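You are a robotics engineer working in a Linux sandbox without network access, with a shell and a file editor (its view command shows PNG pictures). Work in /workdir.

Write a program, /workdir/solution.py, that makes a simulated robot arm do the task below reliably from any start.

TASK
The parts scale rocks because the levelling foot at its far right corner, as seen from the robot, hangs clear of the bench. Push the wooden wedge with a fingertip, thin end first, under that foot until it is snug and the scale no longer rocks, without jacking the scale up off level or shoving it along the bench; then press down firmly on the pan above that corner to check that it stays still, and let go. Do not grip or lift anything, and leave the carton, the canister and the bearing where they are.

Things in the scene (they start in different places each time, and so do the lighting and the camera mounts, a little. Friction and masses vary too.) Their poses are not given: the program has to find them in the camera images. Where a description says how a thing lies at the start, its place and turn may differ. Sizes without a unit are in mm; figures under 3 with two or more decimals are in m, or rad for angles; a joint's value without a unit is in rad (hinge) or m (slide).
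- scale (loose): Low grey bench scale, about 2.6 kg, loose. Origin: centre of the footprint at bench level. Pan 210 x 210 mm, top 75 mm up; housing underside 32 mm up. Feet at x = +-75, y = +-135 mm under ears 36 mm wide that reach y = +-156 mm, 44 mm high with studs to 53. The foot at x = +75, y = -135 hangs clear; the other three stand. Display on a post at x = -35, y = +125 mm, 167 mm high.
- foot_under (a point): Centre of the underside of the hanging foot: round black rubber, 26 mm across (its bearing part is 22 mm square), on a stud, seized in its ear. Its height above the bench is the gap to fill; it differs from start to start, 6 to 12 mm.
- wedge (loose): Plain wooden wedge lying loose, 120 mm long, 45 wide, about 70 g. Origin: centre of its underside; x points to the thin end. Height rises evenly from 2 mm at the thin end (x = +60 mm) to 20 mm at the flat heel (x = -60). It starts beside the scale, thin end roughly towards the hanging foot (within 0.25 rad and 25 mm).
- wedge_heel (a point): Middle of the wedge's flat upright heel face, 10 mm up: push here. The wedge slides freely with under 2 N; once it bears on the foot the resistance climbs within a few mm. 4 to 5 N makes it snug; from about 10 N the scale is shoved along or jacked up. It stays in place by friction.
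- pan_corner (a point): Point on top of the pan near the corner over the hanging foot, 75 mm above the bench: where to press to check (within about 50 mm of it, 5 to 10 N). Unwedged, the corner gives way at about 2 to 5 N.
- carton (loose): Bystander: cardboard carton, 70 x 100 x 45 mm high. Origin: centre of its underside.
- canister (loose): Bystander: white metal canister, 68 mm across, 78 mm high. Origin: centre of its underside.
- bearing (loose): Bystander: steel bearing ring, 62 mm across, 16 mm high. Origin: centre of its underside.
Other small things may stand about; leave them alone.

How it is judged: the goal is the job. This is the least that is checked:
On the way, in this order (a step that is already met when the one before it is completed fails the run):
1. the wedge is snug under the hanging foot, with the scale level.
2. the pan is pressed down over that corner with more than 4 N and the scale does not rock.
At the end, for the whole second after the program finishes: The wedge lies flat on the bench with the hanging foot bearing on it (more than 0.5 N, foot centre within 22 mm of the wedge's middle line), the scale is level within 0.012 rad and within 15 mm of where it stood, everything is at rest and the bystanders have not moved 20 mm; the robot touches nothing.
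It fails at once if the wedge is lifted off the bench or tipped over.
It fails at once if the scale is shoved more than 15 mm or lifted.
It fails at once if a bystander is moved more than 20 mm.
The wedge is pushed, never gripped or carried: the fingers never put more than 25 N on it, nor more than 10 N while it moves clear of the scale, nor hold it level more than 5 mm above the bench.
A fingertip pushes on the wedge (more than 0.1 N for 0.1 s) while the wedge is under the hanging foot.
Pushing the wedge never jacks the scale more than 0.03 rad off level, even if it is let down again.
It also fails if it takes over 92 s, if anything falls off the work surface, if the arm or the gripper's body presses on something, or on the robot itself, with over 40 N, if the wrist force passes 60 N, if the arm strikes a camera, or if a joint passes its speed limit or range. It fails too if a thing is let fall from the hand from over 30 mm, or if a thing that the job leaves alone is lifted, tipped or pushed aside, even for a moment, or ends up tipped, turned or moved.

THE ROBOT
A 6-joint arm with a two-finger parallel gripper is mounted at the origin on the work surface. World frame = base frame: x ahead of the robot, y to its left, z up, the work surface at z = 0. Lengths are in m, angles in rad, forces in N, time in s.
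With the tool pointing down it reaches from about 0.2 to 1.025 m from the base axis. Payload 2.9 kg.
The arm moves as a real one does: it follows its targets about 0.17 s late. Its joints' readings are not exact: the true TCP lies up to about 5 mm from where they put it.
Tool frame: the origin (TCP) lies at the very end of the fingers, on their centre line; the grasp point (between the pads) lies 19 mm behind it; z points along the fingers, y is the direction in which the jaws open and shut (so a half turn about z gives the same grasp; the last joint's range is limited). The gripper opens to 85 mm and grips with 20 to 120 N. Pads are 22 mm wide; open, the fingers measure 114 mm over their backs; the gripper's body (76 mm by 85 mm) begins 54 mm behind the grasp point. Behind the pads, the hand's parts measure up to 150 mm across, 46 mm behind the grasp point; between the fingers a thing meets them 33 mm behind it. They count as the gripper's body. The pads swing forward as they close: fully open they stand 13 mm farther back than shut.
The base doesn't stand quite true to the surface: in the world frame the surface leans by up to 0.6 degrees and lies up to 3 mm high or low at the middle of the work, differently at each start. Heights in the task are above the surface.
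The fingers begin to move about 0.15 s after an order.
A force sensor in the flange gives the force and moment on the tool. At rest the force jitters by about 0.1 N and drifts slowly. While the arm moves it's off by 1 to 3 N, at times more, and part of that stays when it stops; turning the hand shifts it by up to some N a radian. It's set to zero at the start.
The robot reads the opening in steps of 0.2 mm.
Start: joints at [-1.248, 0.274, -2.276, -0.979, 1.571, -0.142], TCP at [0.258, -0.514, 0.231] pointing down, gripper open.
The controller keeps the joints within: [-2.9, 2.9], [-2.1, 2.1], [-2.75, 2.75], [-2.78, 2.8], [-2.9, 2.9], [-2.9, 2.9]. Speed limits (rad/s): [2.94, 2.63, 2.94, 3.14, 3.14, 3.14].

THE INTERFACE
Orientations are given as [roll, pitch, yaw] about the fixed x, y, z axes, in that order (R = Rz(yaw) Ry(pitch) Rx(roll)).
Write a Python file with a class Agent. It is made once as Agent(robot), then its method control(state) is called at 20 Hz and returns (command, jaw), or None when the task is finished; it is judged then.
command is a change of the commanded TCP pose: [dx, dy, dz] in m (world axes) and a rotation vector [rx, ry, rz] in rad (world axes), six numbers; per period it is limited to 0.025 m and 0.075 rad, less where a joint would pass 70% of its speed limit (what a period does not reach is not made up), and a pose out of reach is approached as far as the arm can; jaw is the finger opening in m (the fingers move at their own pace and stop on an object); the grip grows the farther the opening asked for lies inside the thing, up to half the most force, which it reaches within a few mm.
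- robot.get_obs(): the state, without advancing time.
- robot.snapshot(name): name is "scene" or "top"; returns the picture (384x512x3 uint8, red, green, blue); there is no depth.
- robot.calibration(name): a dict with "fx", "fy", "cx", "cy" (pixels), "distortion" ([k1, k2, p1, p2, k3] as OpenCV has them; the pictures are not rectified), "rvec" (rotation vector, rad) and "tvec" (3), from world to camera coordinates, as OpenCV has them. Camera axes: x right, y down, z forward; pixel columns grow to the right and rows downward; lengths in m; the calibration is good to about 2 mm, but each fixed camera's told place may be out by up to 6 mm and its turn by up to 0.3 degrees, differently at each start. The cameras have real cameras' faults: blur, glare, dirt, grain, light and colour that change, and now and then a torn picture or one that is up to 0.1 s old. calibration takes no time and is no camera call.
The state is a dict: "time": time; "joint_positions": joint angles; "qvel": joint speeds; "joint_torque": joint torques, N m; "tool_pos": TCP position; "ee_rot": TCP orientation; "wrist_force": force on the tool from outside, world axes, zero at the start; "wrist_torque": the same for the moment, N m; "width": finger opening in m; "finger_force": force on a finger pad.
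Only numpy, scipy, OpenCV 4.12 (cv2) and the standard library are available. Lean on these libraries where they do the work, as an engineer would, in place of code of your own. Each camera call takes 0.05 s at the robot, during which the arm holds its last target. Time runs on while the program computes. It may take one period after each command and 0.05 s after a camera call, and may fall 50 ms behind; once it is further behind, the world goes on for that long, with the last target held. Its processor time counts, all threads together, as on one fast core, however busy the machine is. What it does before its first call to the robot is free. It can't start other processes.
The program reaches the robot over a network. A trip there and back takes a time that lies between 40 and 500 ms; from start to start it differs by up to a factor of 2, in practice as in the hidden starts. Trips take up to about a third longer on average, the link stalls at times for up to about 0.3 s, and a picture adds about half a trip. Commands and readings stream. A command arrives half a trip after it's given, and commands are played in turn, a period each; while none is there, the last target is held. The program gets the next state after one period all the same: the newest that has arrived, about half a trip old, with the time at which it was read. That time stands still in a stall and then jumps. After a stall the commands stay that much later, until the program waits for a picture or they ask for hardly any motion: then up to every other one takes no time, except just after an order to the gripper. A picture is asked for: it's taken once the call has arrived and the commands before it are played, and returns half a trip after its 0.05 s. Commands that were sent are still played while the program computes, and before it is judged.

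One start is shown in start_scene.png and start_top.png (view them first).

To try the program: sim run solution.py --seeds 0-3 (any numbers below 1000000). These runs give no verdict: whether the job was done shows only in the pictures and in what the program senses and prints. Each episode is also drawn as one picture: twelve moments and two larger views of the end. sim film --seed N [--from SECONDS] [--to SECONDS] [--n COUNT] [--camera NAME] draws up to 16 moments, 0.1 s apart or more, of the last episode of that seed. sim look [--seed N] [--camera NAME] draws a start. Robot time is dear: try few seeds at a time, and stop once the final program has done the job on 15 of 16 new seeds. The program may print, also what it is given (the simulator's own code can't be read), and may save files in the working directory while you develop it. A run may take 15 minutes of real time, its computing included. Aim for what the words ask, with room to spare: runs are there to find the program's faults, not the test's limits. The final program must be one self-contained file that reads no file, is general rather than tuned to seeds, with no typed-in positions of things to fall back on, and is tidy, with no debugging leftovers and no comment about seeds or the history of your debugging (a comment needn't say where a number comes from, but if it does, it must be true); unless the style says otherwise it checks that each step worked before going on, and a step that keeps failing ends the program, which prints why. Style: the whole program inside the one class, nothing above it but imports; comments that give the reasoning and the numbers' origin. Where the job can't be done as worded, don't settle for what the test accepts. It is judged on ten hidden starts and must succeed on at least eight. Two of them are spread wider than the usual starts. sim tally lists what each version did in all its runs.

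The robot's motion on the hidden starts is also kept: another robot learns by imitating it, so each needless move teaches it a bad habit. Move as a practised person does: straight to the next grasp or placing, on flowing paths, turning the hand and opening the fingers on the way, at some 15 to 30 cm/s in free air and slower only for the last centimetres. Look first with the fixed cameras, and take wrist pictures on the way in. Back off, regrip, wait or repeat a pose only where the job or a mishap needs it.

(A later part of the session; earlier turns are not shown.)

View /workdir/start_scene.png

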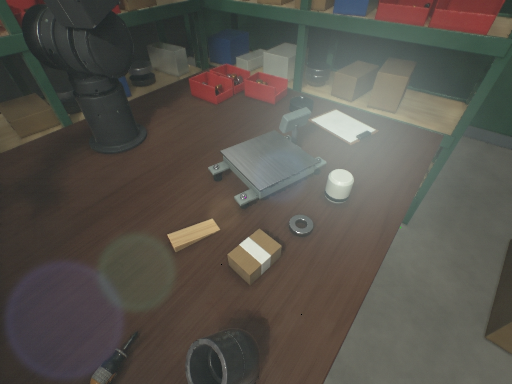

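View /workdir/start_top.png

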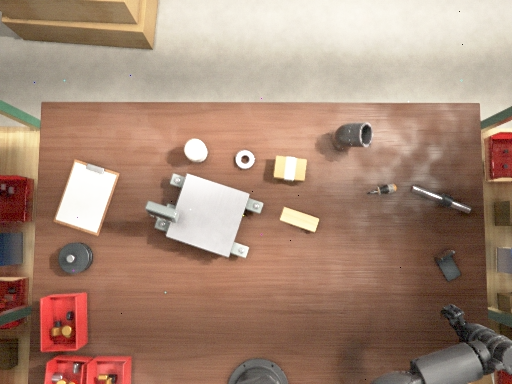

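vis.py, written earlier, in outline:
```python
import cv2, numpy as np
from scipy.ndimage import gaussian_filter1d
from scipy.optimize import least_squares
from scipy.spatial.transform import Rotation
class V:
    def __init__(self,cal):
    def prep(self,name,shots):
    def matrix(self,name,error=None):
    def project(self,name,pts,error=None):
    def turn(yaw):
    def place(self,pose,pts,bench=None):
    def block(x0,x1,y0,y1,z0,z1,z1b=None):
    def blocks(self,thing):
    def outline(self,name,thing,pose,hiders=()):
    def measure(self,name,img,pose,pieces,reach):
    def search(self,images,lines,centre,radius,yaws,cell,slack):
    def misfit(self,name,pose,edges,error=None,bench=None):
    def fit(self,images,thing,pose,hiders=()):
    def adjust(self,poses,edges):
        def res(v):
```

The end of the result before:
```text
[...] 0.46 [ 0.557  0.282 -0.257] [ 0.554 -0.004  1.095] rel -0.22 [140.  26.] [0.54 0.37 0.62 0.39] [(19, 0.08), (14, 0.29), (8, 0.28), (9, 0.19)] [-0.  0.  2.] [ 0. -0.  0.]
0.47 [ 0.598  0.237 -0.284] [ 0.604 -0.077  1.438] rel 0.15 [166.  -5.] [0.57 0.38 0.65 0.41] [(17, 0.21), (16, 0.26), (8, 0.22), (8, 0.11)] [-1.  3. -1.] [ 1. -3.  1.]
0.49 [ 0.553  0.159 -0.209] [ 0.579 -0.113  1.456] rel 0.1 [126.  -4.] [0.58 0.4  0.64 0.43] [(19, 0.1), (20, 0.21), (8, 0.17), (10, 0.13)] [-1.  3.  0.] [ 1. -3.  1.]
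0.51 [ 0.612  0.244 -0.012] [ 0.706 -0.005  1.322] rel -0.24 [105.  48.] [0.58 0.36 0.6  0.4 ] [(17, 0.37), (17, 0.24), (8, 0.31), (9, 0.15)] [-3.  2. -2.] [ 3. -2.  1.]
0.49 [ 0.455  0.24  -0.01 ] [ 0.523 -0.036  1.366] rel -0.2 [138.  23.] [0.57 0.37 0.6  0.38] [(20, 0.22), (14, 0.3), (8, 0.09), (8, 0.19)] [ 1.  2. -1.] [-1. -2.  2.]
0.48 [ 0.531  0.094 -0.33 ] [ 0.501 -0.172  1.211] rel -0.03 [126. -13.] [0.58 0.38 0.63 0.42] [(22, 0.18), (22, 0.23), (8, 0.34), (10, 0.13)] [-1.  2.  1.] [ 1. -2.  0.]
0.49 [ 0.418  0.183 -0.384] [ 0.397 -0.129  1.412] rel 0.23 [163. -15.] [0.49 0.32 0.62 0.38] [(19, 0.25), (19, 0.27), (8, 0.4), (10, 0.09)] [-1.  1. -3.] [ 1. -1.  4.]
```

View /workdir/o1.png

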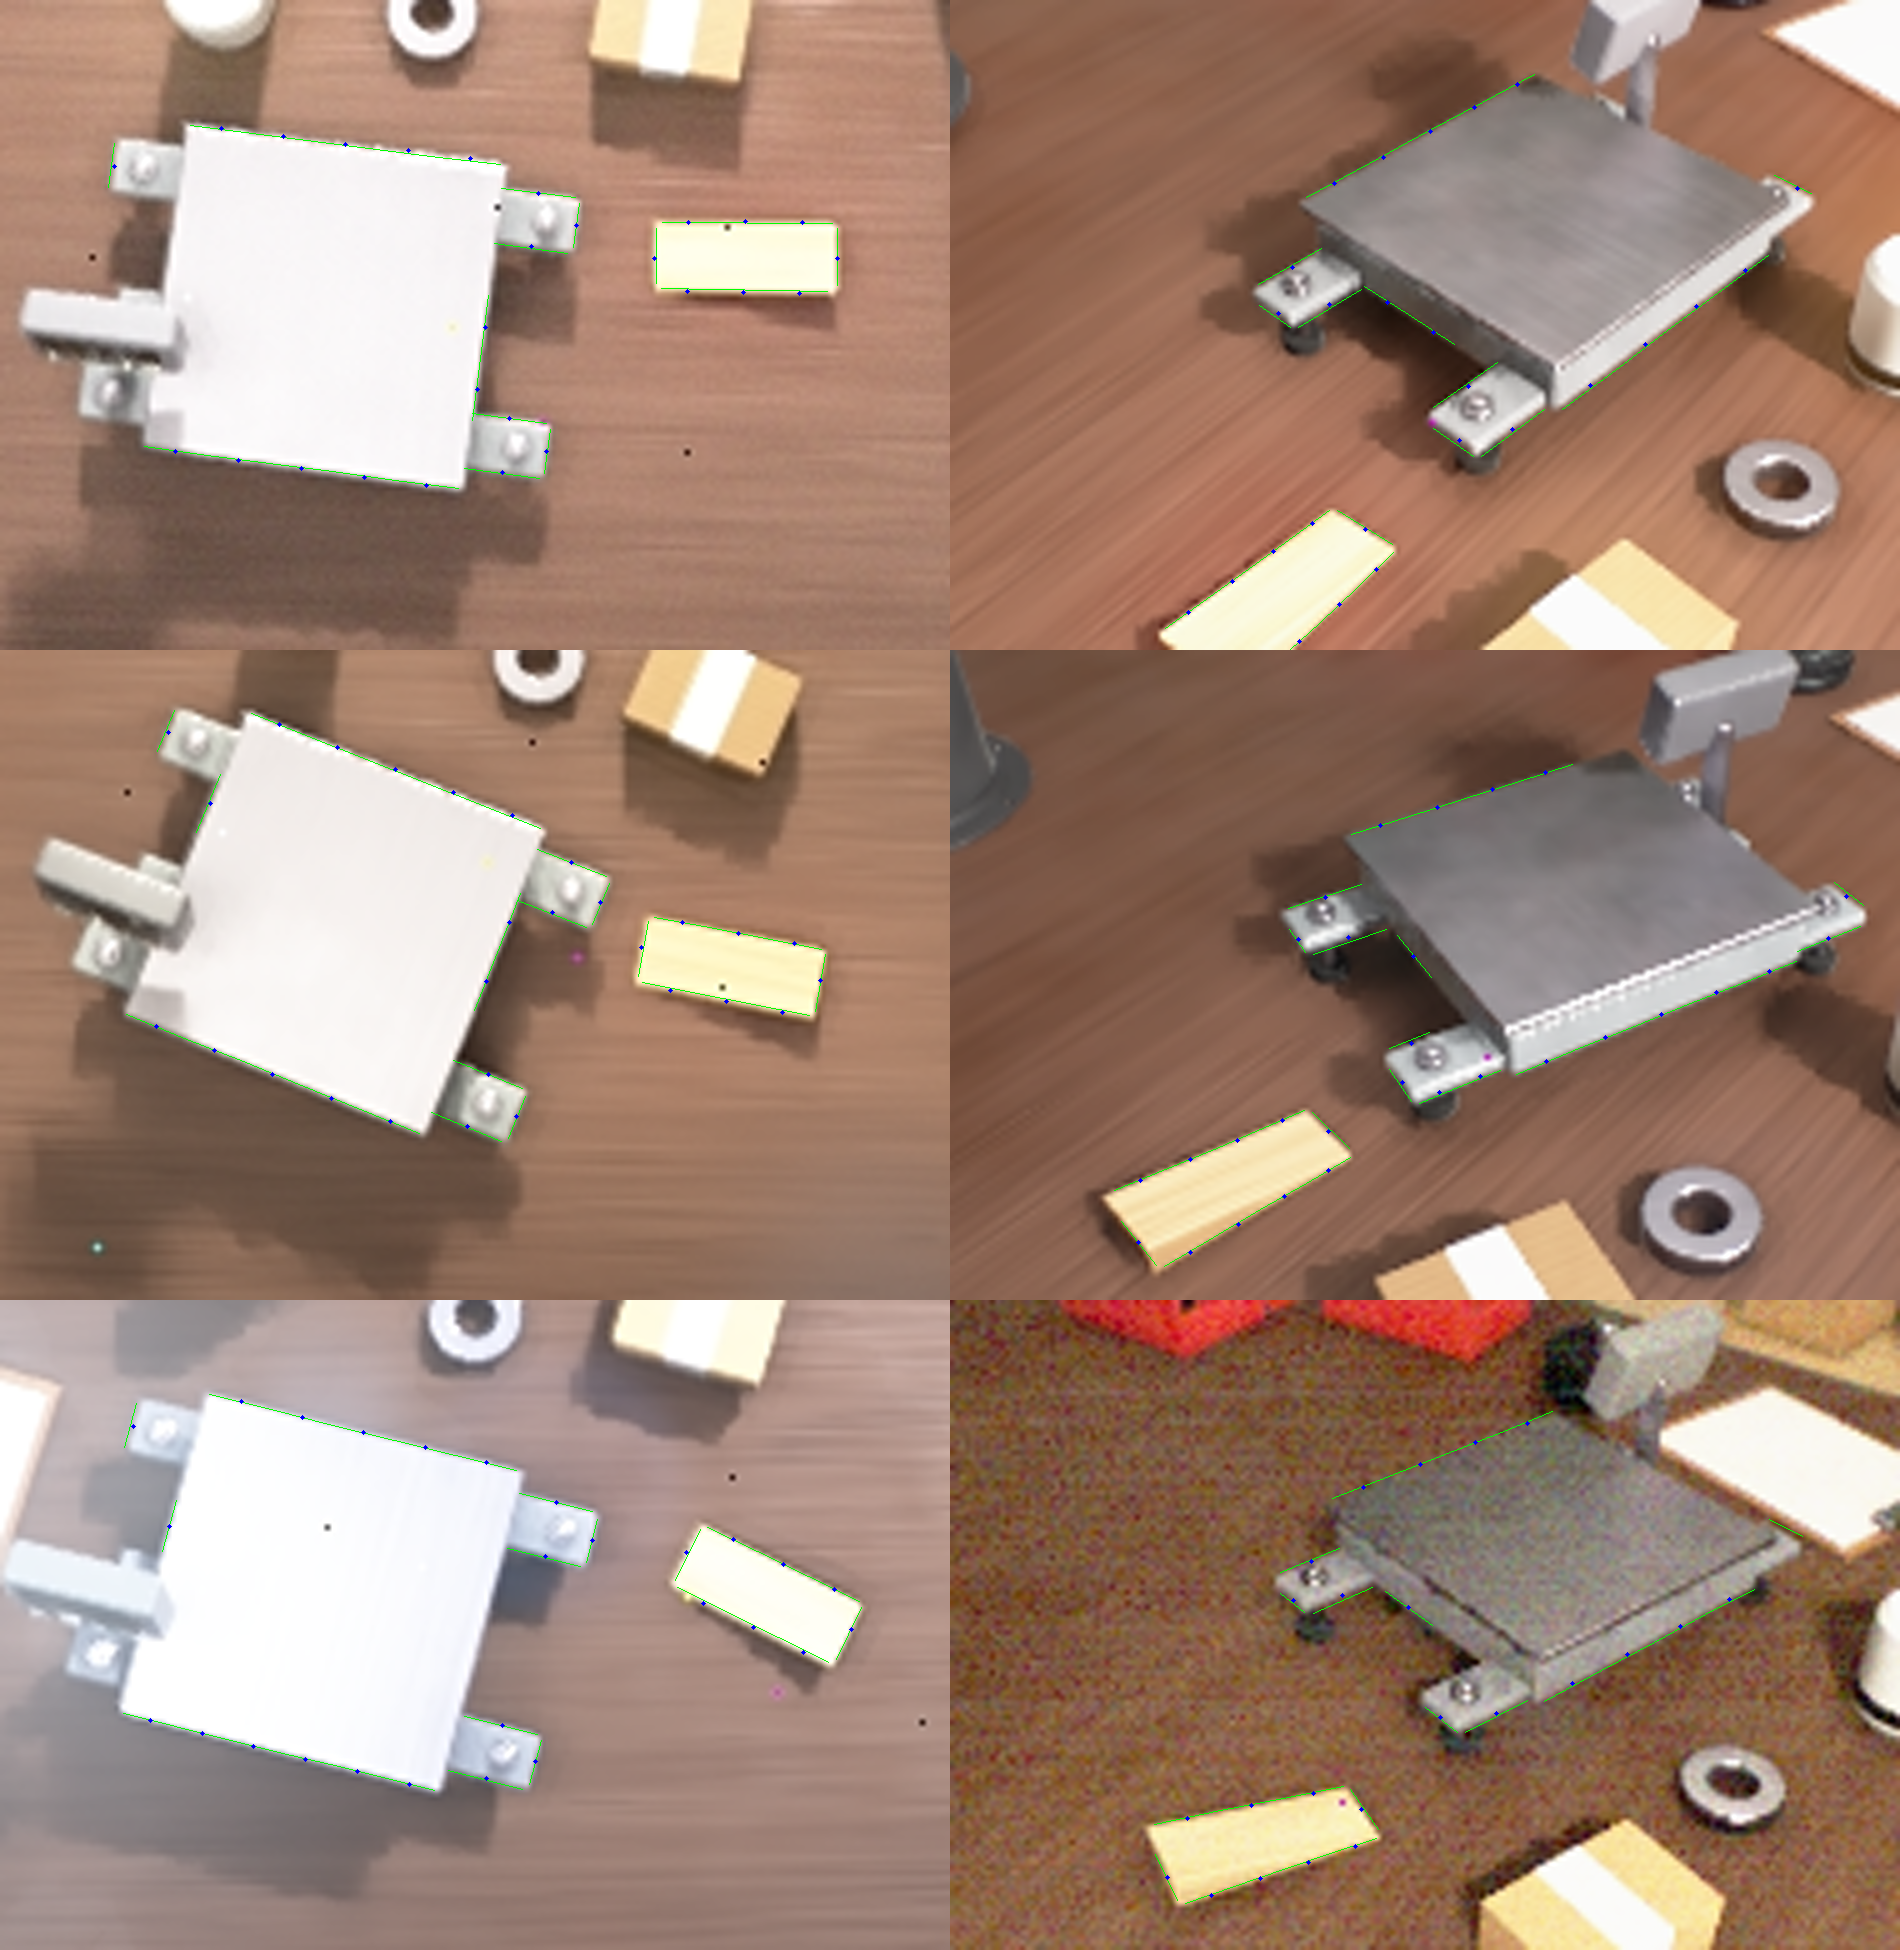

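```bash
cd /workdir; (cat vis.py; cat <<'E'
import pickle,time
class Agent(V):
    def __init__(s,robot):
        s.r=robot; V.__init__(s,{n:robot.calibration(n) for n in s.CAMERAS}); s.g=s.run(); s.log=[]; s.pics=[]; s.jaw=0.0; s.tag=''
    def control(s,st):
        s.st=st
        out=next(s.g,None)
        s.log.append((st,s.pos.copy(),s.yaw,s.tag))
        if out is None:
            pickle.dump(dict(log=s.log,pics=s.pics,cal={n:s.r.calibration(n) for n in s.CAMERAS},info=s.info),open('/workdir/data/e_%s.pkl'%s.key,'wb')); print(s.key)
        return out
    def look(s,k=1):
        im={n:s.prep(n,[s.r.snapshot(n) for _ in range(k)]) for n in s.CAMERAS}; s.pics.append((im,s.r.get_obs(),s.tag)); return im
    def step(s,p,yaw):
        c=np.r_[p-s.pos,0,0,yaw-s.yaw]; s.pos=np.array(p); s.yaw=yaw; return c,s.jaw
    def go(s,p,yaw,T):
        p0,y0=s.pos.copy(),s.yaw
        for u in np.linspace(0,1,int(T*20)+1)[1:]:
            u=u*u*(3-2*u); yield s.step(p0+(p-p0)*u,y0+(yaw-y0)*u)
    def wait(s,T):
        for _ in range(int(T*20)): yield s.step(s.pos,s.yaw)
    def run(s):
        s.pos=s.st['tool_pos'].copy(); s.yaw=s.st['ee_rot'][2]
        sc,w,_,_=s.survey(s.look(2)); s.key='%d'%(sc[0]*1000); s.info=(sc,w,s.error,s.bench); print(sc,w,s.bench)
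        p=s.place(w,np.array([-.09,0,.009])); yaw=w[2]-np.pi
        s.tag='go'; yield from s.go(p+[0,0,.05],yaw,2.5)
        s.tag='down'; yield from s.go(p,yaw,1); yield from s.wait(1); s.look()
        d=s.turn(w[2])[:,0]; ft=s.place(sc,s.FOOT); X=(ft[:2]-w[:2])@d[:2]
        s.tag='push'; yield from s.go(p+d*(X-.05+.019),yaw,2.5); s.tag='rest'; yield from s.wait(1); s.look()
        f0=s.st['wrist_force']; s.tag='creep'
        for i in range(300):
            yield s.step(s.pos+d*.0002,yaw)
            if -(s.st['wrist_force']-f0)@d>4.5: break
        s.tag='hold'; yield from s.wait(1.5); s.look()
        s.tag='back'; yield from s.go(s.pos-d*.01,yaw,.5); yield from s.wait(1)
        s.tag='up'; yield from s.go(s.pos+[0,0,.1],yaw,1)
        q=s.place(sc,np.array([.075,-.085,.09]))
        yield from s.go(q,yaw,1); yield from s.wait(1); f0=s.st['wrist_force']; s.tag='press'
        for i in range(200):
            yield s.step(s.pos-[0,0,.00015],yaw)
            if (s.st['wrist_force']-f0)[2]>3: break
        s.tag='held'; yield from s.wait(1.5); s.look()
        s.tag='off';yield from s.go(s.pos+[0,0,.05],yaw,1); yield from s.wait(1); s.look()
E
) > e1.py; sim run e1.py --seeds 7 --film; sim run e1.py --seeds 1 --film; ls pics
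cat > pl.py <<'E'
import pickle,sys,numpy as np
import cv2
def plot(series,t,W=1800,H=260,tags=None):
    I=np.full((H,W,3),255,np.uint8); a=np.array([s for _,s in series]); lo,hi=a.min(),a.max(); hi+=1e-9
    X=lambda v:((v-t[0])/(t[-1]-t[0])*(W-60)+50).astype(int); Y=lambda v:(H-15-(v-lo)/(hi-lo)*(H-30)).astype(int)
    st=10**np.floor(np.log10((hi-lo)/2.5))
    if (hi-lo)/st>12: st*=2
    for g in np.arange(np.ceil(lo/st)*st,hi,st):
        cv2.line(I,(50,int(Y(g))),(W,int(Y(g))),(225,)*3); cv2.putText(I,'%.4g'%g,(0,int(Y(g))),0,.4,(0,0,0))
    for g in np.arange(np.ceil(t[0]),t[-1]): cv2.line(I,(int(X(g)),0),(int(X(g)),H),(225,)*3); cv2.putText(I,'%d'%g,(int(X(g)),H-2),0,.4,(0,0,0))
    for k,(n,s) in enumerate(series):
        c=[(0,0,255),(0,150,0),(255,0,0),(0,0,0),(200,0,200),(0,160,220)][k]
        cv2.polylines(I,[np.c_[X(t),Y(s)].astype(np.int32)],False,c); cv2.putText(I,n,(60+k*110,30),0,.5,c)
    if tags:
        for i in range(1,len(t)):
            if tags[i]!=tags[i-1]: cv2.putText(I,'|'+tags[i],(int(X(t[i])),12),0,.45,(0,0,0))
    return I
if __name__=='__main__':
  out=[]
  for f in sys.argv[1:]:
    d=pickle.load(open(f,'rb')); L=d['log']; t=np.array([l[0]['time'] for l in L]); tags=[l[3] for l in L]
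    F=np.array([l[0]['wrist_force'] for l in L]); P=np.array([l[0]['tool_pos'] for l in L]); C=np.array([l[1] for l in L]); yaw=np.array([l[2] for l in L])
    D=-np.c_[np.cos(yaw),np.sin(yaw),0*yaw]; N=np.c_[-D[:,1],D[:,0],0*yaw]; e=np.clip((C-P)*1e3,-4,4)
    out+=[plot([('resist',-(F*D).sum(1)),('lat',(F*N).sum(1)),('z',F[:,2])],t,tags=tags,H=380),plot([('lag',(e*D).sum(1)),('lat',(e*N).sum(1)),('z',e[:,2])],t,H=220)]
  cv2.imwrite('p.png',cv2.vconcat(out))
E
python3 pl.py data/e_*
```

View /workdir/p.png

```text
seed 7: ran (29.65 s, 0.48 s of it while the program computed)
  peaks (forces smoothed over 0.04 s; joint_speed as a share of its limit): {'wrist_N': 14.06, 'joint_speed': 0.28}
  printed:
    [ 0.59742609  0.23717153 -0.28396175] [ 0.60436187 -0.07735027  1.43823677] [ 0.0001416   0.00174049 -0.0009694 ]
    597
seed 7 drawn, picture: /workdir/pics/film_13_7.png
1 run
seed 1: ran (29.38 s, 0.37 s of it while the program computed)
  peaks (forces smoothed over 0.04 s; joint_speed as a share of its limit): {'wrist_N': 15.79, 'joint_speed': 0.28}
  printed:
    [0.59932907 0.26647444 0.07126487] [0.68927541 0.01899289 1.66620324] [-0.00161094 -0.00090853 -0.00061731]
    599
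seed 1 drawn, picture: /workdir/pics/film_14_1.png
1 run
film_13_7.png
film_14_1.png
look_1.png
look_2.png
```

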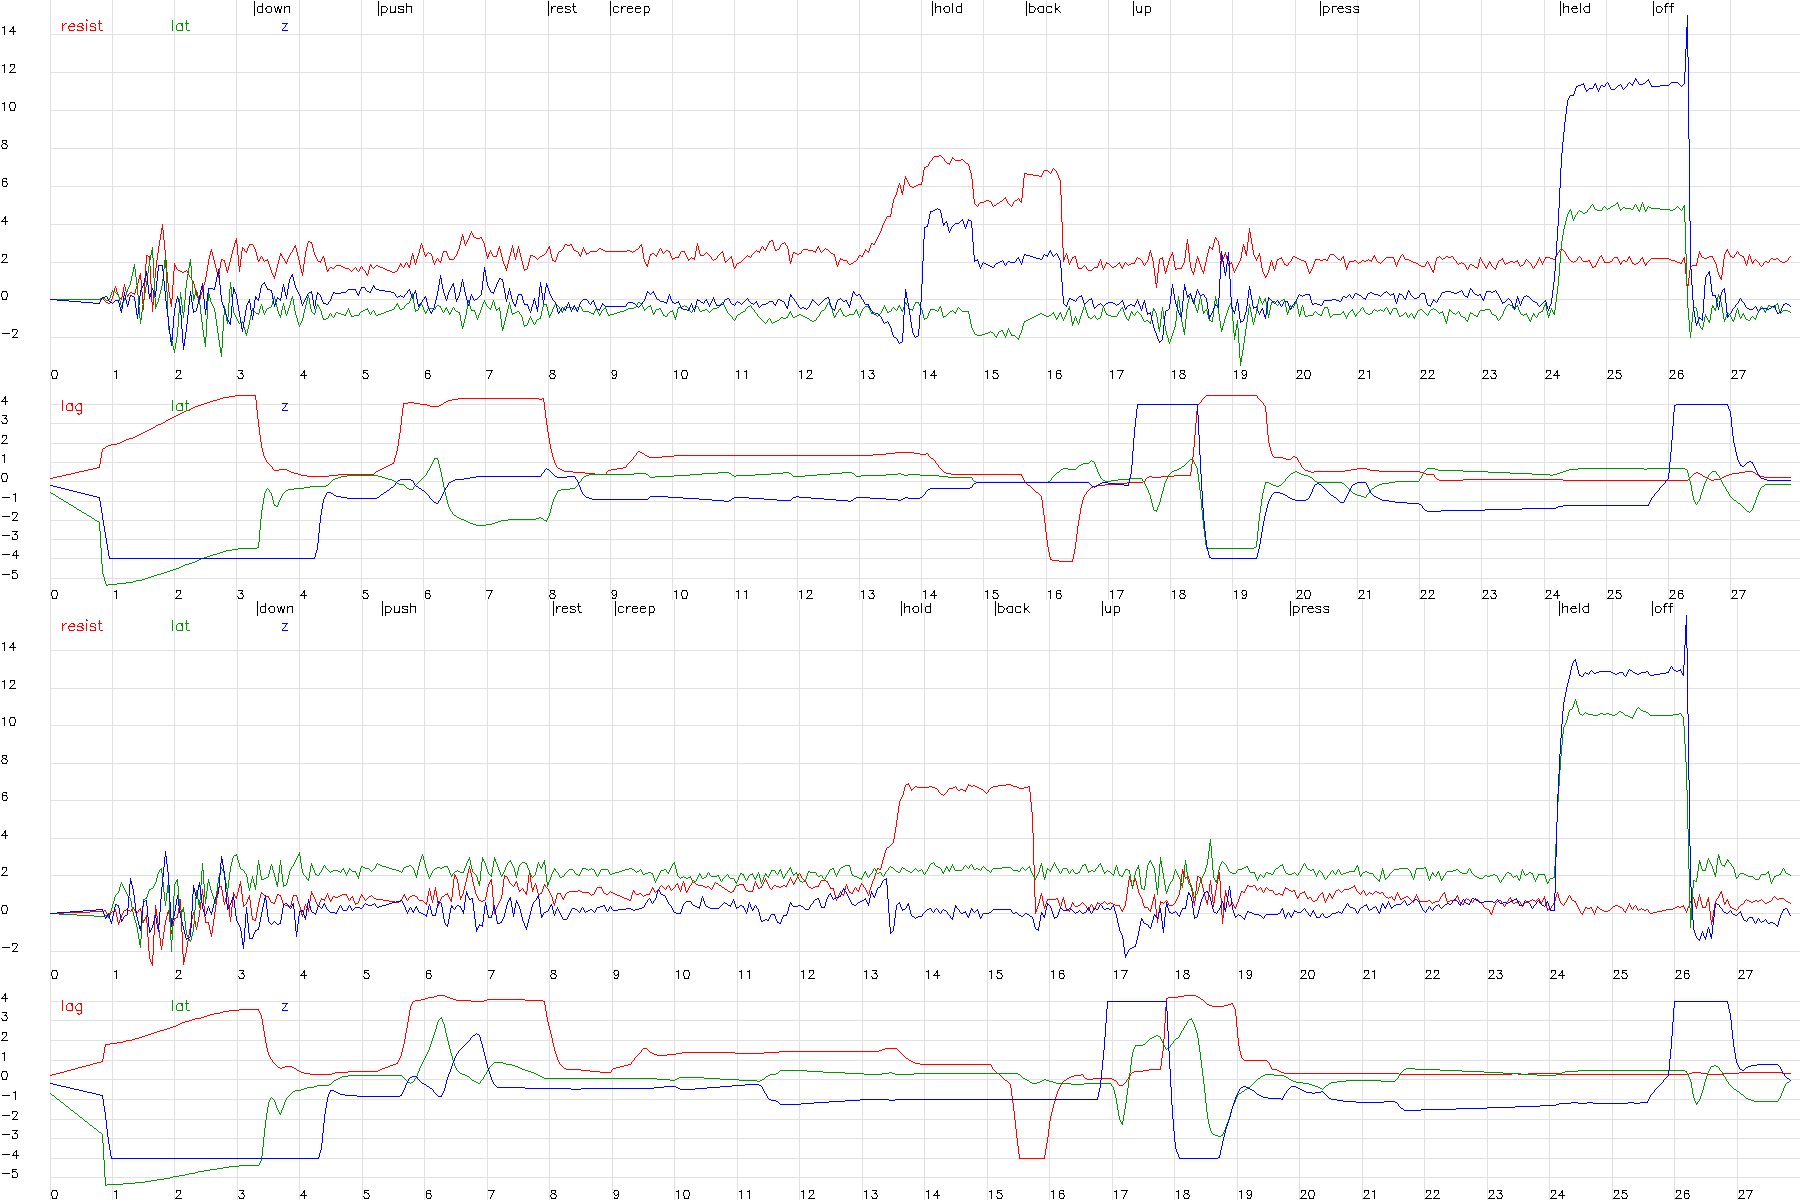

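```bash
cd /workdir; cat > pv.py <<'E'
import pickle,sys
from vis import *
d=pickle.load(open(sys.argv[1],'rb')); v=V(d['cal']); sc,w,v.error,v.bench=d['info']
R=[]
for im,st,tag in d['pics'][1:5]:
    r=[]
    for n in ('top','scene'):
        c=v.project(n,st['tool_pos']); o=c.astype(int)-[45,45]; Z=5
        I=cv2.resize(np.clip(im[n][o[1]:o[1]+90,o[0]:o[0]+96,::-1]*1.3,0,255).astype(np.uint8),None,fx=Z,fy=Z,interpolation=cv2.INTER_CUBIC)
        cv2.circle(I,tuple(((c-o+.5)*Z).astype(int)),3,(0,255,0),-1); r.append(I)
    R.append(cv2.vconcat(r))
cv2.imwrite(sys.argv[2],cv2.hconcat(R))
E
python3 pv.py data/e_597.pkl a.png; python3 pv.py data/e_599.pkl b.png; python3 -c "
import cv2;cv2.imwrite('a.png',cv2.vconcat([cv2.imread('a.png'),cv2.imread('b.png')]))"
```

View /workdir/a.png

View /workdir/pics/film_13_7.png

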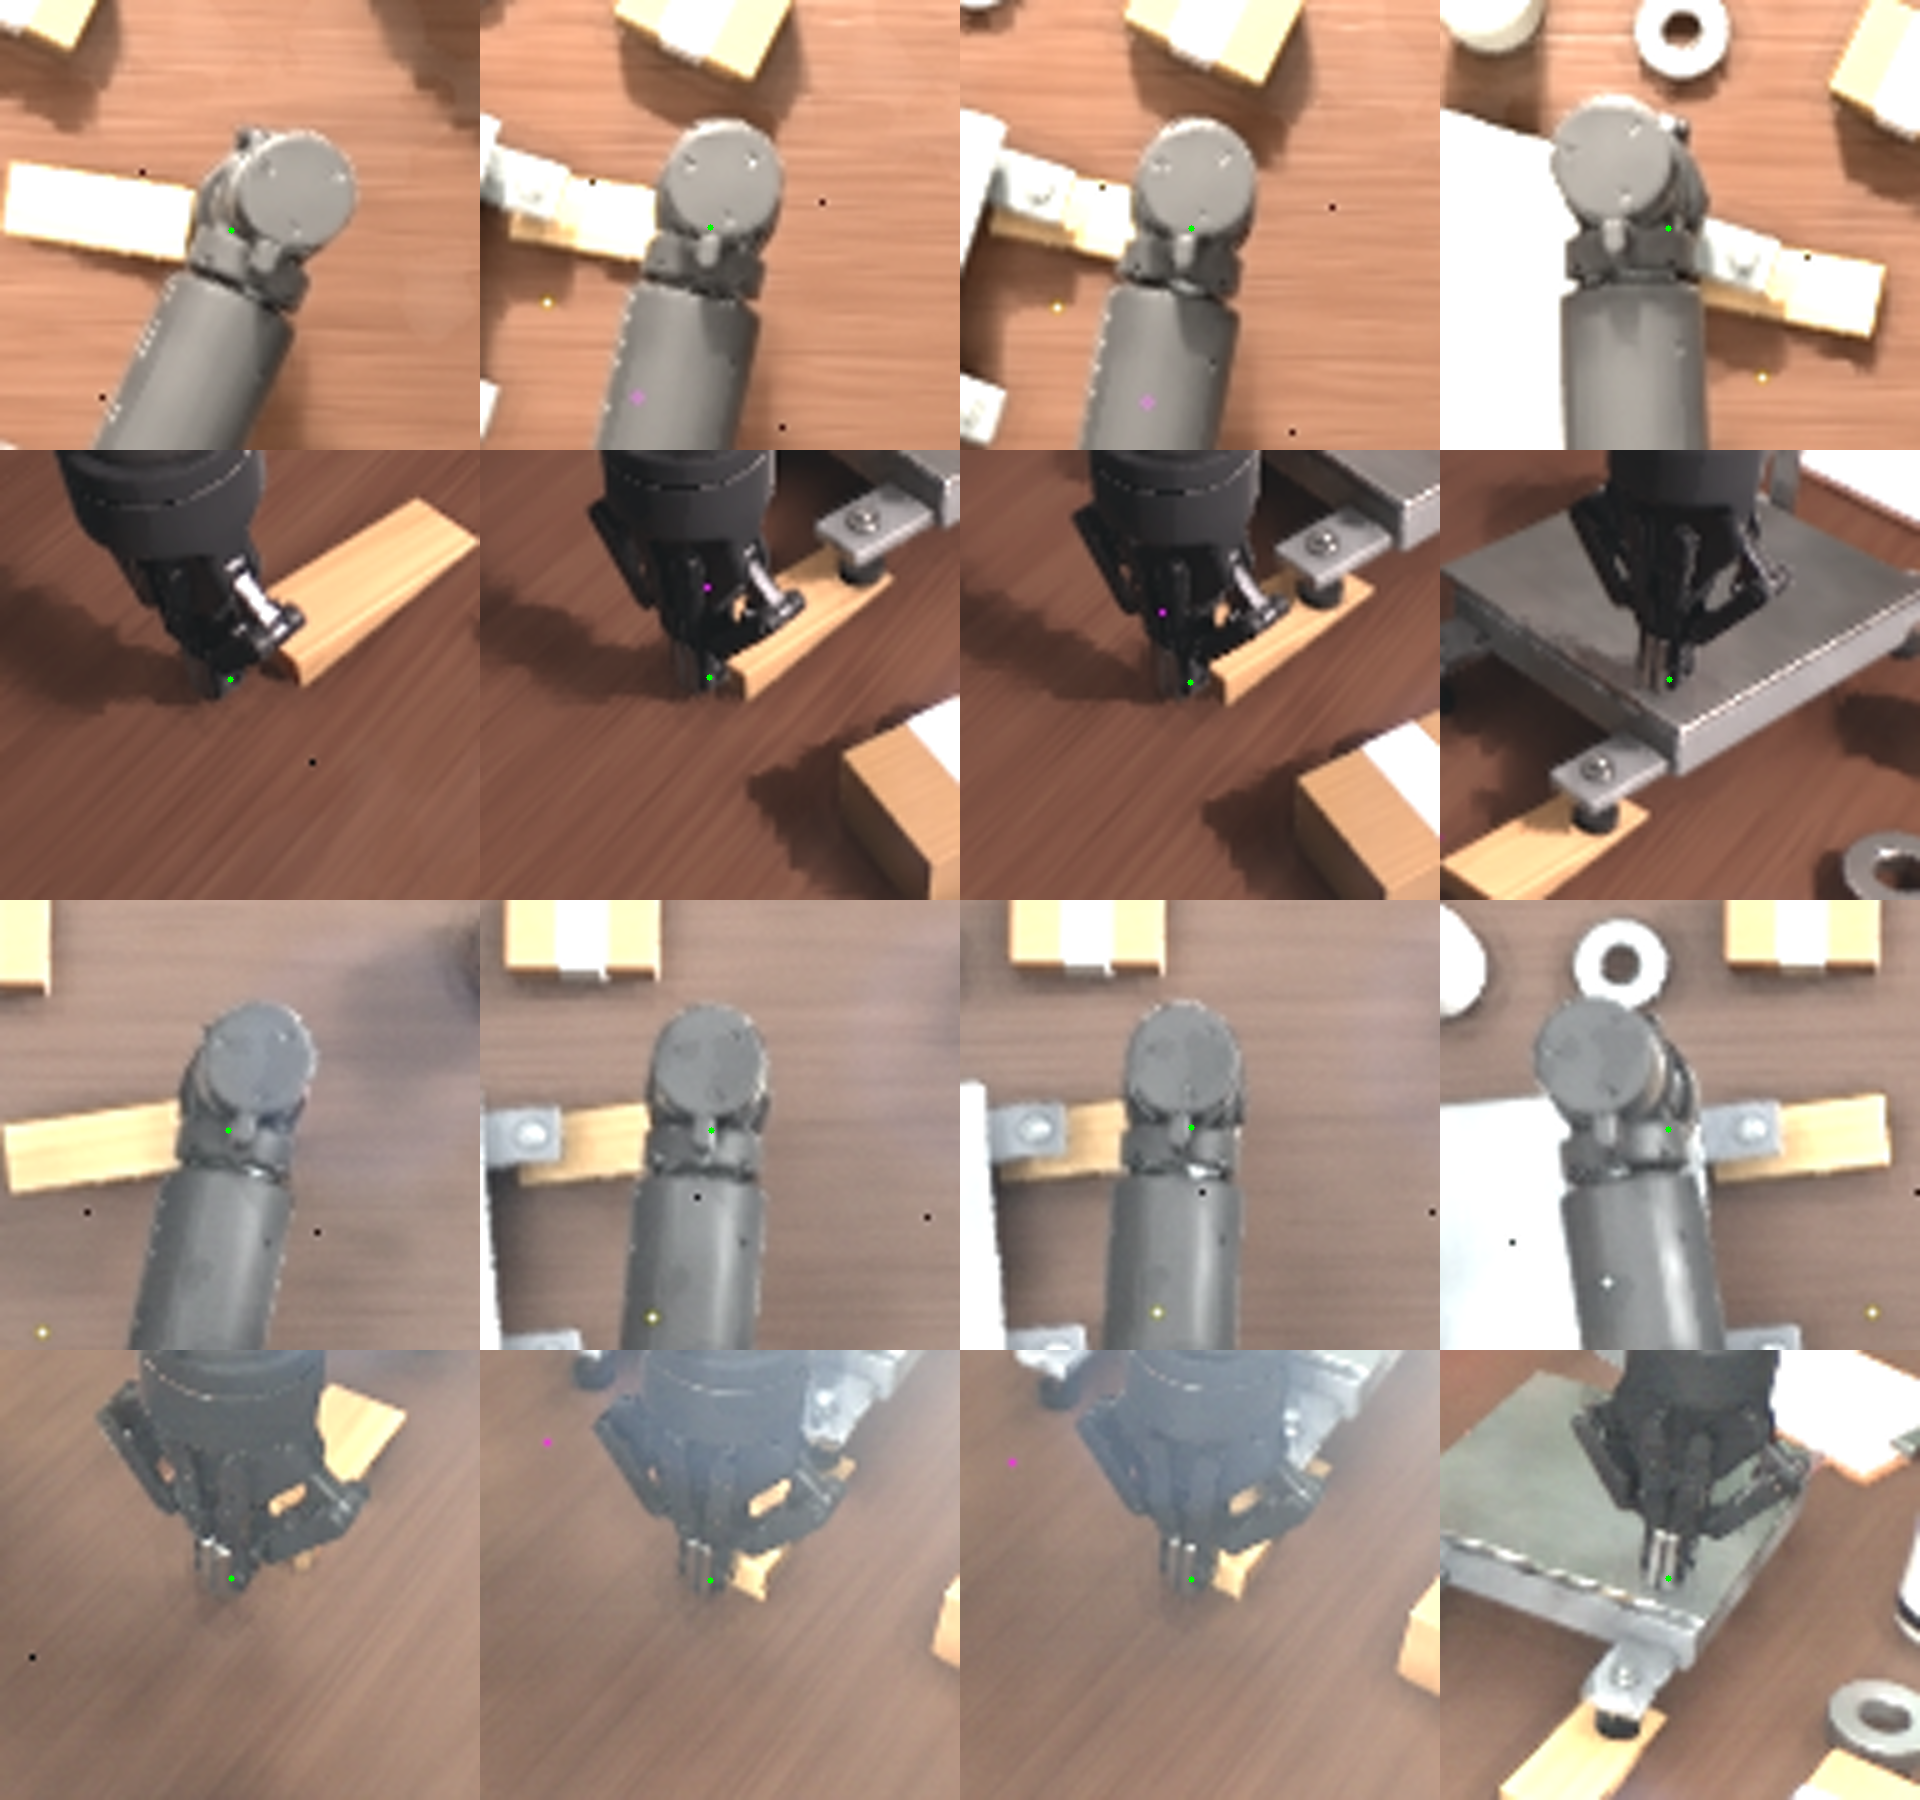

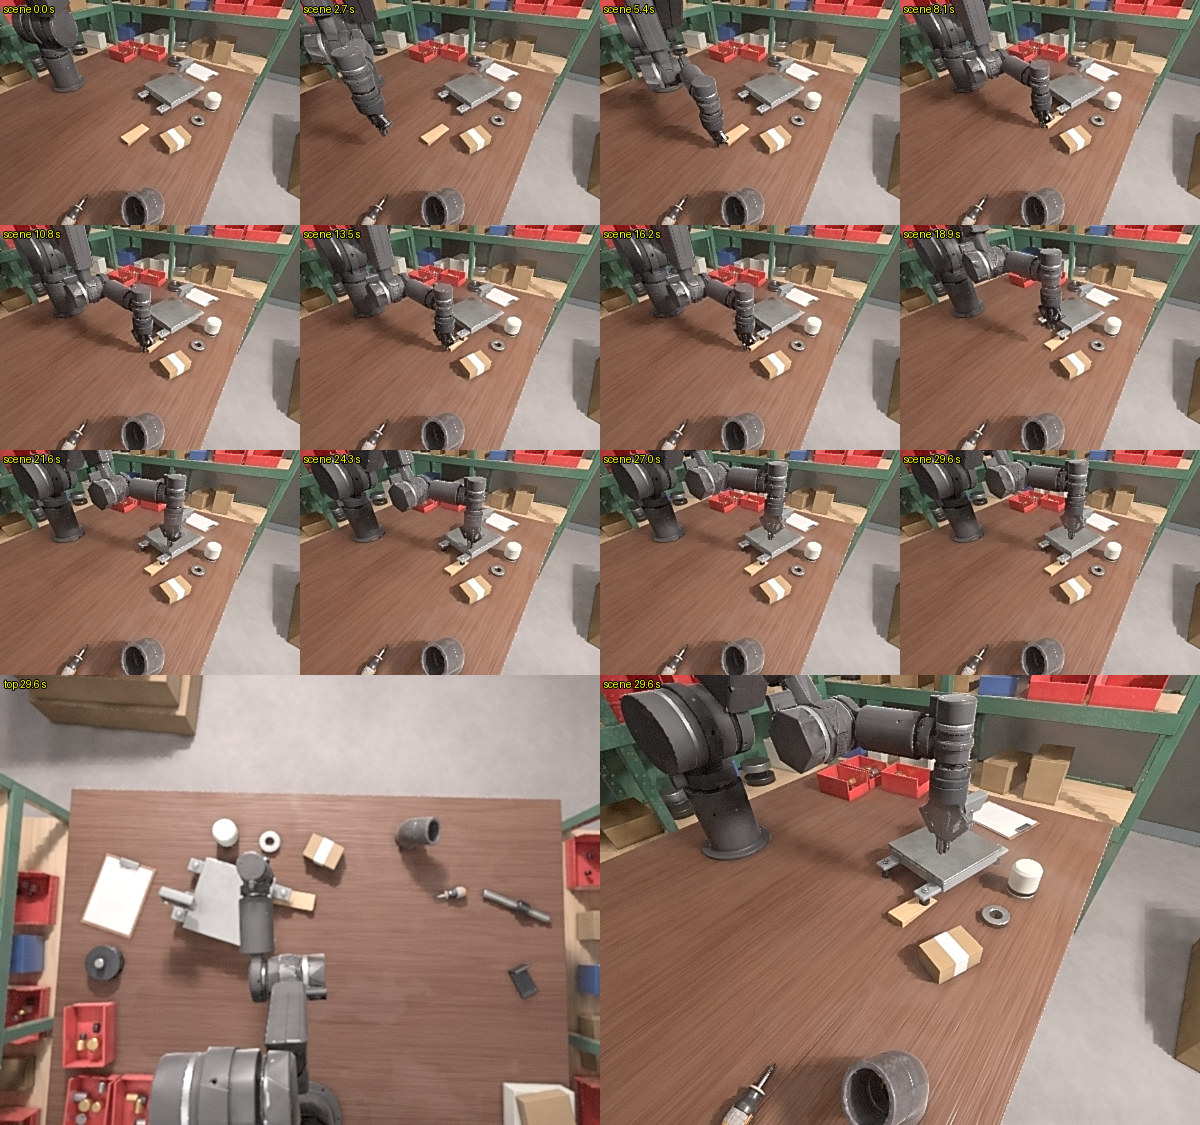

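```bash
cd /workdir; cat > dump.py <<'E'
import pickle,sys,numpy as np
np.set_printoptions(precision=2,suppress=True,linewidth=220,formatter={'float':lambda x:'%7.2f'%x})
d=pickle.load(open(sys.argv[1],'rb')); a,b=map(float,sys.argv[2:4]); L=[l for l in d['log'] if a<=l[0]['time']<=b]
s0=L[0][0]; y=L[0][2]+np.pi; R=np.array([[np.cos(y),np.sin(y),0],[-np.sin(y),np.cos(y),0],[0,0,1]])
print(s0['tool_pos']*1e3,s0['joint_positions'],s0['width'],s0['finger_force'])
for s,c,yaw,tag in L[::int(sys.argv[4]) if len(sys.argv)>4 else 1]:
    print('%.2f'%s['time'],tag[:5].ljust(5),R@(c-s0['tool_pos'])*1e3,R@(s['tool_pos']-s0['tool_pos'])*1e3,R@s['wrist_force'],(s['joint_positions']-s0['joint_positions'])*1e3)
E
python3 dump.py data/e_597.pkl 12.8 16.5 2; python3 dump.py data/e_599.pkl 23.8 24.8;python3 dump.py data/e_599.pkl 25.9 26.6; python3 dump.py data/e_597.pkl 23.8 24.8; sim film --seed 1 --from 20 --to 26 --n 1
```

```text
[ 612.53  -19.61   10.28] [  -0.17    0.91   -2.22   -1.56    1.57    1.54] 0.0 0.06928039190825075
12.80 creep [   1.37    0.47   -1.00] [   0.00    0.00    0.00] [  -2.09   -0.88   -0.03] [   0.00    0.00    0.00    0.00    0.00    0.00]
12.90 creep [   1.77    0.47   -1.00] [   0.40    0.05   -0.05] [  -1.98   -0.79    0.45] [   0.66   -0.00    0.12    0.36   -0.01    1.40]
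13.00 creep [   2.17    0.47   -1.00] [   0.80    0.17   -0.19] [  -2.35   -0.91    0.27] [   1.31   -0.00    0.24    1.04   -0.00    1.83]
13.10 creep [   2.57    0.47   -1.00] [   1.19    0.16   -0.17] [  -2.64   -0.36   -0.26] [   1.96    0.00    0.33    1.05   -0.01    1.83]
13.20 creep [   2.97    0.47   -1.00] [   1.58    0.16   -0.15] [  -2.97   -0.72   -0.53] [   2.60   -0.00    0.41    1.05   -0.02    3.59]
13.30 creep [   3.37    0.47   -1.00] [   1.97    0.15   -0.13] [  -3.25   -0.89   -0.74] [   3.24    0.00    0.50    1.05   -0.02    3.65]
13.40 creep [   3.77    0.47   -1.00] [   2.34    0.12   -0.11] [  -4.15   -0.30   -1.25] [   3.85    0.00    0.61    1.06   -0.04    3.65]
13.50 creep [   4.17    0.47   -1.00] [   2.70    0.10   -0.08] [  -4.39   -0.59   -1.39] [   4.46    0.01    0.72    1.07   -0.05    5.50]
13.60 creep [   4.57    0.47   -1.00] [   3.07    0.08   -0.06] [  -5.63   -0.55   -2.03] [   5.07    0.01    0.82    1.07   -0.07    5.50]
13.70 creep [   4.97    0.47   -1.00] [   3.45    0.09   -0.08] [  -5.56   -0.62   -2.22] [   5.69    0.01    0.95    1.28   -0.07    5.67]
13.80 creep [   5.37    0.47   -1.00] [   3.85    0.10   -0.14] [  -6.02   -0.45   -0.61] [   6.36    0.00    1.21    1.80   -0.08    7.35]
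13.90 creep [   5.77    0.47   -1.00] [   4.30    0.09   -0.12] [  -6.01   -0.16   -2.00] [   7.10    0.01    1.31    1.80   -0.08    7.35]
14.00 creep [   6.17    0.47   -1.00] [   4.75    0.13   -0.16] [  -6.09   -0.45    0.23] [   7.84    0.11    1.37    1.77   -0.09    8.22]
14.10 creep [   6.57    0.47   -1.00] [   5.11    0.14   -0.53] [  -7.06   -0.94    3.88] [   8.44    0.92    1.83    1.73   -0.10    9.18]
14.20 hold  [   6.57    0.47   -1.00] [   5.49    0.15   -0.65] [  -7.56   -0.53    4.70] [   9.06    1.20    2.03    1.72   -0.10    9.18]
14.30 hold  [   6.57    0.47   -1.00] [   5.88    0.19   -0.64] [  -7.62   -0.36    4.72] [   9.71    1.20    2.03    1.72   -0.11   10.55]
14.40 hold  [   6.57    0.47   -1.00] [   6.12    0.22   -0.65] [  -7.26   -0.79    4.13] [  10.09    1.21    2.02    1.73   -0.10   10.90]
14.50 hold  [   6.57    0.47   -1.00] [   6.18    0.22   -0.65] [  -7.50   -0.58    3.89] [  10.20    1.21    2.03    1.73   -0.10   10.90]
14.60 hold  [   6.57    0.47   -1.00] [   6.18    0.22   -0.65] [  -7.34   -0.39    4.03] [  10.20    1.20    2.03    1.73   -0.10   10.90]
14.70 hold  [   6.57    0.47   -1.00] [   6.18    0.23   -0.65] [  -7.28   -0.60    3.79] [  10.20    1.21    2.02    1.73   -0.10   10.90]
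14.80 hold  [   6.57    0.47   -1.00] [   6.19    0.26   -0.69] [  -6.64   -1.43    4.15] [  10.20    1.20    2.04    1.93   -0.09   10.90]
14.90 hold  [   6.57    0.47   -1.00] [   6.22    0.50   -0.94] [  -4.92   -1.86    2.15] [  10.22    1.21    2.03    2.93   -0.05   10.90]
15.00 hold  [   6.57    0.47   -1.00] [   6.21    0.50   -0.94] [  -5.14   -1.83    1.97] [  10.22    1.21    2.02    2.94   -0.05   10.90]
15.10 hold  [   6.57    0.47   -1.00] [   6.21    0.50   -0.94] [  -5.20   -1.68    1.77] [  10.22    1.21    2.02    2.93   -0.05   10.90]
15.20 hold  [   6.57    0.47   -1.00] [   6.21    0.50   -0.94] [  -5.06   -2.01    1.92] [  10.22    1.21    2.03    2.94   -0.05   10.90]
15.30 hold  [   6.57    0.47   -1.00] [   6.21    0.50   -0.94] [  -5.26   -1.63    2.10] [  10.22    1.21    2.03    2.93   -0.05   10.90]
15.40 hold  [   6.57    0.47   -1.00] [   6.21    0.50   -0.94] [  -5.08   -1.52    2.05] [  10.22    1.21    2.03    2.93   -0.05   10.90]
15.50 hold  [   6.57    0.47   -1.00] [   6.21    0.50   -0.94] [  -5.22   -1.85    1.96] [  10.22    1.21    2.02    2.94   -0.05   10.90]
15.60 hold  [   6.57    0.47   -1.00] [   6.22    0.50   -0.94] [  -5.17   -1.68    1.87] [  10.22    1.21    2.03    2.93   -0.05   10.90]
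15.93 back  [   5.53    0.47   -1.00] [   6.31    0.51   -0.95] [  -6.54   -0.72    2.16] [  10.21    1.21    2.01    2.94    0.41   10.90]
16.02 back  [   3.05    0.47   -1.00] [   6.31    0.51   -0.95] [  -6.84   -0.88    2.30] [  10.20    1.21    2.01    2.94    0.41   10.90]
16.12 back  [   0.09    0.47   -1.00] [   6.31    0.51   -0.95] [  -6.96   -0.66    2.30] [  10.20    1.21    2.01    2.94    0.41   10.90]
16.23 back  [  -2.39    0.47   -1.00] [   6.30    0.51   -0.95] [  -6.24   -0.69    2.06] [  10.18    1.21    2.01    2.94    0.43   10.90]
16.32 back  [  -3.43    0.47   -1.00] [   4.96    0.34   -0.97] [  -2.45   -0.72   -0.35] [   7.48    1.22    2.00    2.97    1.79    5.68]
16.43 back  [  -3.43    0.47   -1.00] [   1.55   -0.03   -0.97] [  -2.25   -1.36    0.03] [   1.88    1.22    2.00    2.97    1.79    0.60]
[ 680.46  186.76   77.42] [   0.15    0.79   -1.98   -1.19    1.57    1.63] 0.0 0.0
23.82 press [   0.30    0.24   -1.34] [   0.00    0.00    0.00] [  -0.82    2.10    0.69] [   0.00    0.00    0.00    0.00    0.00    0.00]
23.87 press [   0.30    0.24   -1.49] [  -0.00    0.01   -0.16] [  -0.53    2.07    0.50] [   0.00    0.33   -0.00   -0.32   -0.00    0.00]
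23.92 press [   0.30    0.24   -1.64] [  -0.00    0.02   -0.31] [  -0.92    2.07    0.36] [  -0.00    0.66    0.00   -0.63    0.00    0.00]
23.97 press [   0.30    0.24   -1.79] [  -0.00    0.03   -0.47] [  -0.18    1.58    0.62] [  -0.00    0.99   -0.00   -0.95   -0.00    0.00]
24.02 press [   0.30    0.24   -1.94] [  -0.00    0.04   -0.62] [  -0.28    1.89    0.14] [  -0.00    1.32   -0.00   -1.26    0.00    0.00]
24.07 press [   0.30    0.24   -2.09] [  -0.01    0.05   -0.78] [  -0.58    1.92    0.16] [  -0.00    1.66   -0.00   -1.57   -0.00    0.00]
24.12 held  [   0.30    0.24   -2.09] [   0.00   -0.02   -0.83] [  -1.10    5.49    5.79] [   0.00    1.92    0.00   -2.14    0.00    0.00]
24.17 held  [   0.30    0.24   -2.09] [   0.01   -0.07   -0.86] [  -0.59    8.09    8.99] [   0.01    2.12   -0.00   -2.61    0.00    0.00]
24.22 held  [   0.30    0.24   -2.09] [   0.02   -0.12   -0.87] [  -0.42    9.85   11.12] [   0.01    2.27   -0.01   -2.98    0.01    0.00]
24.27 held  [   0.30    0.24   -2.09] [   0.02   -0.16   -0.88] [  -0.63   10.15   11.92] [   0.02    2.39   -0.00   -3.30    0.01   -0.00]
24.32 held  [   0.30    0.24   -2.09] [   0.03   -0.18   -0.90] [  -0.95   10.79   12.57] [   0.02    2.50   -0.01   -3.53    0.01    0.00]
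24.37 held  [   0.30    0.24   -2.09] [   0.02   -0.20   -0.91] [  -0.67   10.92   13.32] [   0.01    2.56   -0.01   -3.67    0.01    0.00]
24.42 held  [   0.30    0.24   -2.09] [   0.02   -0.21   -0.91] [  -0.65   11.38   13.51] [   0.01    2.58   -0.01   -3.72    0.01    0.00]
24.47 held  [   0.30    0.24   -2.09] [   0.03   -0.22   -0.90] [  -0.15   10.63   12.70] [   0.02    2.59   -0.00   -3.79    0.02    0.00]
24.52 held  [   0.30    0.24   -2.09] [   0.03   -0.22   -0.90] [   0.06   10.54   12.63] [   0.02    2.60   -0.00   -3.81    0.02    0.00]
24.57 held  [   0.30    0.24   -2.09] [   0.03   -0.23   -0.91] [  -0.30   10.71   12.82] [   0.02    2.61   -0.00   -3.83    0.02    0.00]
24.62 held  [   0.30    0.24   -2.09] [   0.03   -0.23   -0.91] [  -0.26   10.59   12.76] [   0.02    2.61   -0.00   -3.83    0.02    0.00]
24.67 held  [   0.30    0.24   -2.09] [   0.03   -0.23   -0.91] [  -0.32   10.62   12.97] [   0.02    2.61   -0.00   -3.84    0.02    0.00]
24.72 held  [   0.30    0.24   -2.09] [   0.03   -0.23   -0.91] [   0.04   10.54   12.81] [   0.02    2.61   -0.00   -3.84    0.02    0.00]
24.77 held  [   0.30    0.24   -2.09] [   0.03   -0.23   -0.91] [  -0.35   10.56   12.86] [   0.02    2.61    0.00   -3.84    0.02    0.00]
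[ 680.68  186.81   76.52] [   0.15    0.79   -1.98   -1.20    1.57    1.63] 0.0 6.200850941131648
25.94 off   [   0.27    0.47    1.86] [   0.00    0.00    0.00] [  -0.20   10.55   13.16] [   0.00    0.00    0.00    0.00    0.00    0.00]
25.99 off   [   0.27    0.47    4.02] [   0.00   -0.00    0.00] [  -0.26   10.58   12.96] [   0.00   -0.00    0.00   -0.00    0.00    0.00]
26.04 off   [   0.27    0.47    6.63] [   0.00   -0.00    0.00] [  -0.38   10.60   12.88] [   0.00   -0.00    0.00    0.00   -0.00    0.00]
26.09 off   [   0.27    0.47    9.62] [   0.00    0.00    0.00] [  -0.32   10.65   13.01] [   0.00   -0.00   -0.00   -0.00    0.00    0.00]
26.14 off   [   0.27    0.47   12.91] [  -0.00   -0.00    0.00] [  -0.41   10.42   12.67] [  -0.00   -0.00    0.00   -0.00    0.00    0.00]
26.19 off   [   0.27    0.47   16.42] [  -0.00    0.04   -0.03] [  -0.08    7.64   15.90] [  -0.00   -0.07    0.07    0.43    0.00    0.00]
26.24 off   [   0.27    0.47   20.08] [  -0.05    0.48    0.11] [  -0.65   -0.75    1.88] [  -0.03   -1.42    0.04    3.75   -0.02    0.00]
26.29 off   [   0.27    0.47   23.82] [  -0.10    1.31    0.71] [  -0.84    1.78   -0.82] [  -0.02   -4.76   -0.03   10.85   -0.02    0.00]
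26.34 off   [   0.27    0.47   27.56] [  -0.12    1.71    2.88] [  -0.25    1.70   -1.29] [  -0.02  -10.56   -0.03   18.78   -0.02    0.00]
26.39 off   [   0.27    0.47   31.22] [  -0.11    1.54    6.76] [  -1.01    2.82   -1.45] [  -0.02  -18.85   -0.02   26.78   -0.02    0.00]
26.44 off   [   0.27    0.47   34.73] [  -0.08    1.04   11.82] [  -0.34    2.27   -0.94] [  -0.02  -28.85   -0.01   34.93   -0.02    0.00]
26.49 off   [   0.27    0.47   38.02] [  -0.05    0.48   17.30] [  -0.30    2.29   -1.39] [  -0.02  -39.55   -0.01   43.28   -0.02    0.00]
26.54 off   [   0.27    0.47   41.01] [  -0.02    0.04   22.65] [  -0.86    2.92   -0.75] [  -0.02  -50.09   -0.02   51.76   -0.02    0.00]
26.59 off   [   0.27    0.47   43.62] [  -0.01   -0.21   27.52] [   0.59    2.63   -1.34] [  -0.02  -59.93   -0.02   60.21   -0.02    0.00]
[ 645.98  134.39   80.98] [   0.08    0.74   -2.11   -1.28    1.57    1.78] 0.0 0.0
23.82 press [   0.12    0.39   -1.39] [   0.00    0.00    0.00] [  -1.67   -0.72   -0.07] [   0.00    0.00    0.00    0.00    0.00    0.00]
23.88 press [   0.12    0.39   -1.54] [  -0.00    0.01   -0.15] [  -1.88   -0.94   -0.13] [  -0.00    0.37    0.00   -0.35    0.00    0.01]
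23.93 press [   0.12    0.39   -1.69] [  -0.00    0.01   -0.31] [  -2.24   -0.67   -0.37] [  -0.00    0.73    0.00   -0.70    0.00    0.00]
23.98 press [   0.12    0.39   -1.84] [  -0.01    0.02   -0.46] [  -1.86   -0.61   -0.19] [  -0.00    1.10    0.00   -1.05    0.00    0.00]
24.02 press [   0.12    0.39   -1.99] [  -0.01    0.03   -0.62] [  -2.27   -0.20   -0.02] [   0.00    1.46    0.00   -1.40   -0.00   -0.00]
24.07 press [   0.12    0.39   -2.14] [  -0.01    0.04   -0.77] [  -2.23   -0.90   -0.56] [   0.00    1.83    0.00   -1.76   -0.00   -0.00]
24.12 press [   0.12    0.39   -2.29] [  -0.01    0.05   -0.93] [  -2.17   -0.48   -0.15] [  -0.00    2.20    0.00   -2.11   -0.00    0.00]
24.18 press [   0.12    0.39   -2.44] [  -0.01    0.04   -1.07] [  -2.16   -0.78    1.14] [   0.00    2.56    0.01   -2.49   -0.00   -0.00]
24.23 held  [   0.12    0.39   -2.44] [   0.00   -0.01   -1.14] [  -2.48    0.91    4.28] [  -0.00    2.88    0.01   -3.09   -0.00    0.00]
24.27 held  [   0.12    0.39   -2.44] [   0.02   -0.07   -1.17] [  -2.73    2.94    7.45] [   0.00    3.13    0.01   -3.62    0.00    0.00]
24.32 held  [   0.12    0.39   -2.44] [   0.04   -0.13   -1.19] [  -2.56    3.89    9.16] [   0.01    3.34    0.02   -4.13    0.01   -0.00]
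24.38 held  [   0.12    0.39   -2.44] [   0.06   -0.19   -1.20] [  -2.27    4.45   10.50] [   0.02    3.53    0.02   -4.56    0.02   -0.00]
24.43 held  [   0.12    0.39   -2.44] [   0.07   -0.23   -1.21] [  -2.07    4.76   10.82] [   0.02    3.65    0.03   -4.88    0.03   -0.00]
24.48 held  [   0.12    0.39   -2.44] [   0.07   -0.25   -1.21] [  -1.96    4.21   10.77] [   0.02    3.72    0.03   -5.05    0.03    0.00]
24.52 held  [   0.12    0.39   -2.44] [   0.08   -0.26   -1.21] [  -2.10    4.52   11.27] [   0.02    3.75    0.03   -5.13    0.03    0.00]
24.57 held  [   0.12    0.39   -2.44] [   0.08   -0.27   -1.21] [  -2.28    4.74   11.31] [   0.02    3.76    0.03   -5.16    0.03    0.00]
24.62 held  [   0.12    0.39   -2.44] [   0.08   -0.27   -1.21] [  -2.02    4.56   11.41] [   0.02    3.76    0.03   -5.17    0.03    0.00]
24.68 held  [   0.12    0.39   -2.44] [   0.08   -0.27   -1.21] [  -2.01    4.64   11.00] [   0.02    3.77    0.03   -5.17    0.03   -0.00]
24.73 held  [   0.12    0.39   -2.44] [   0.08   -0.27   -1.21] [  -2.10    4.84   11.19] [   0.02    3.77    0.02   -5.18    0.03    0.00]
24.77 held  [   0.12    0.39   -2.44] [   0.08   -0.27   -1.21] [  -1.72    5.03   11.17] [   0.02    3.77    0.02   -5.18    0.03    0.00]
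picture: /workdir/pics/part_0_1.png
```

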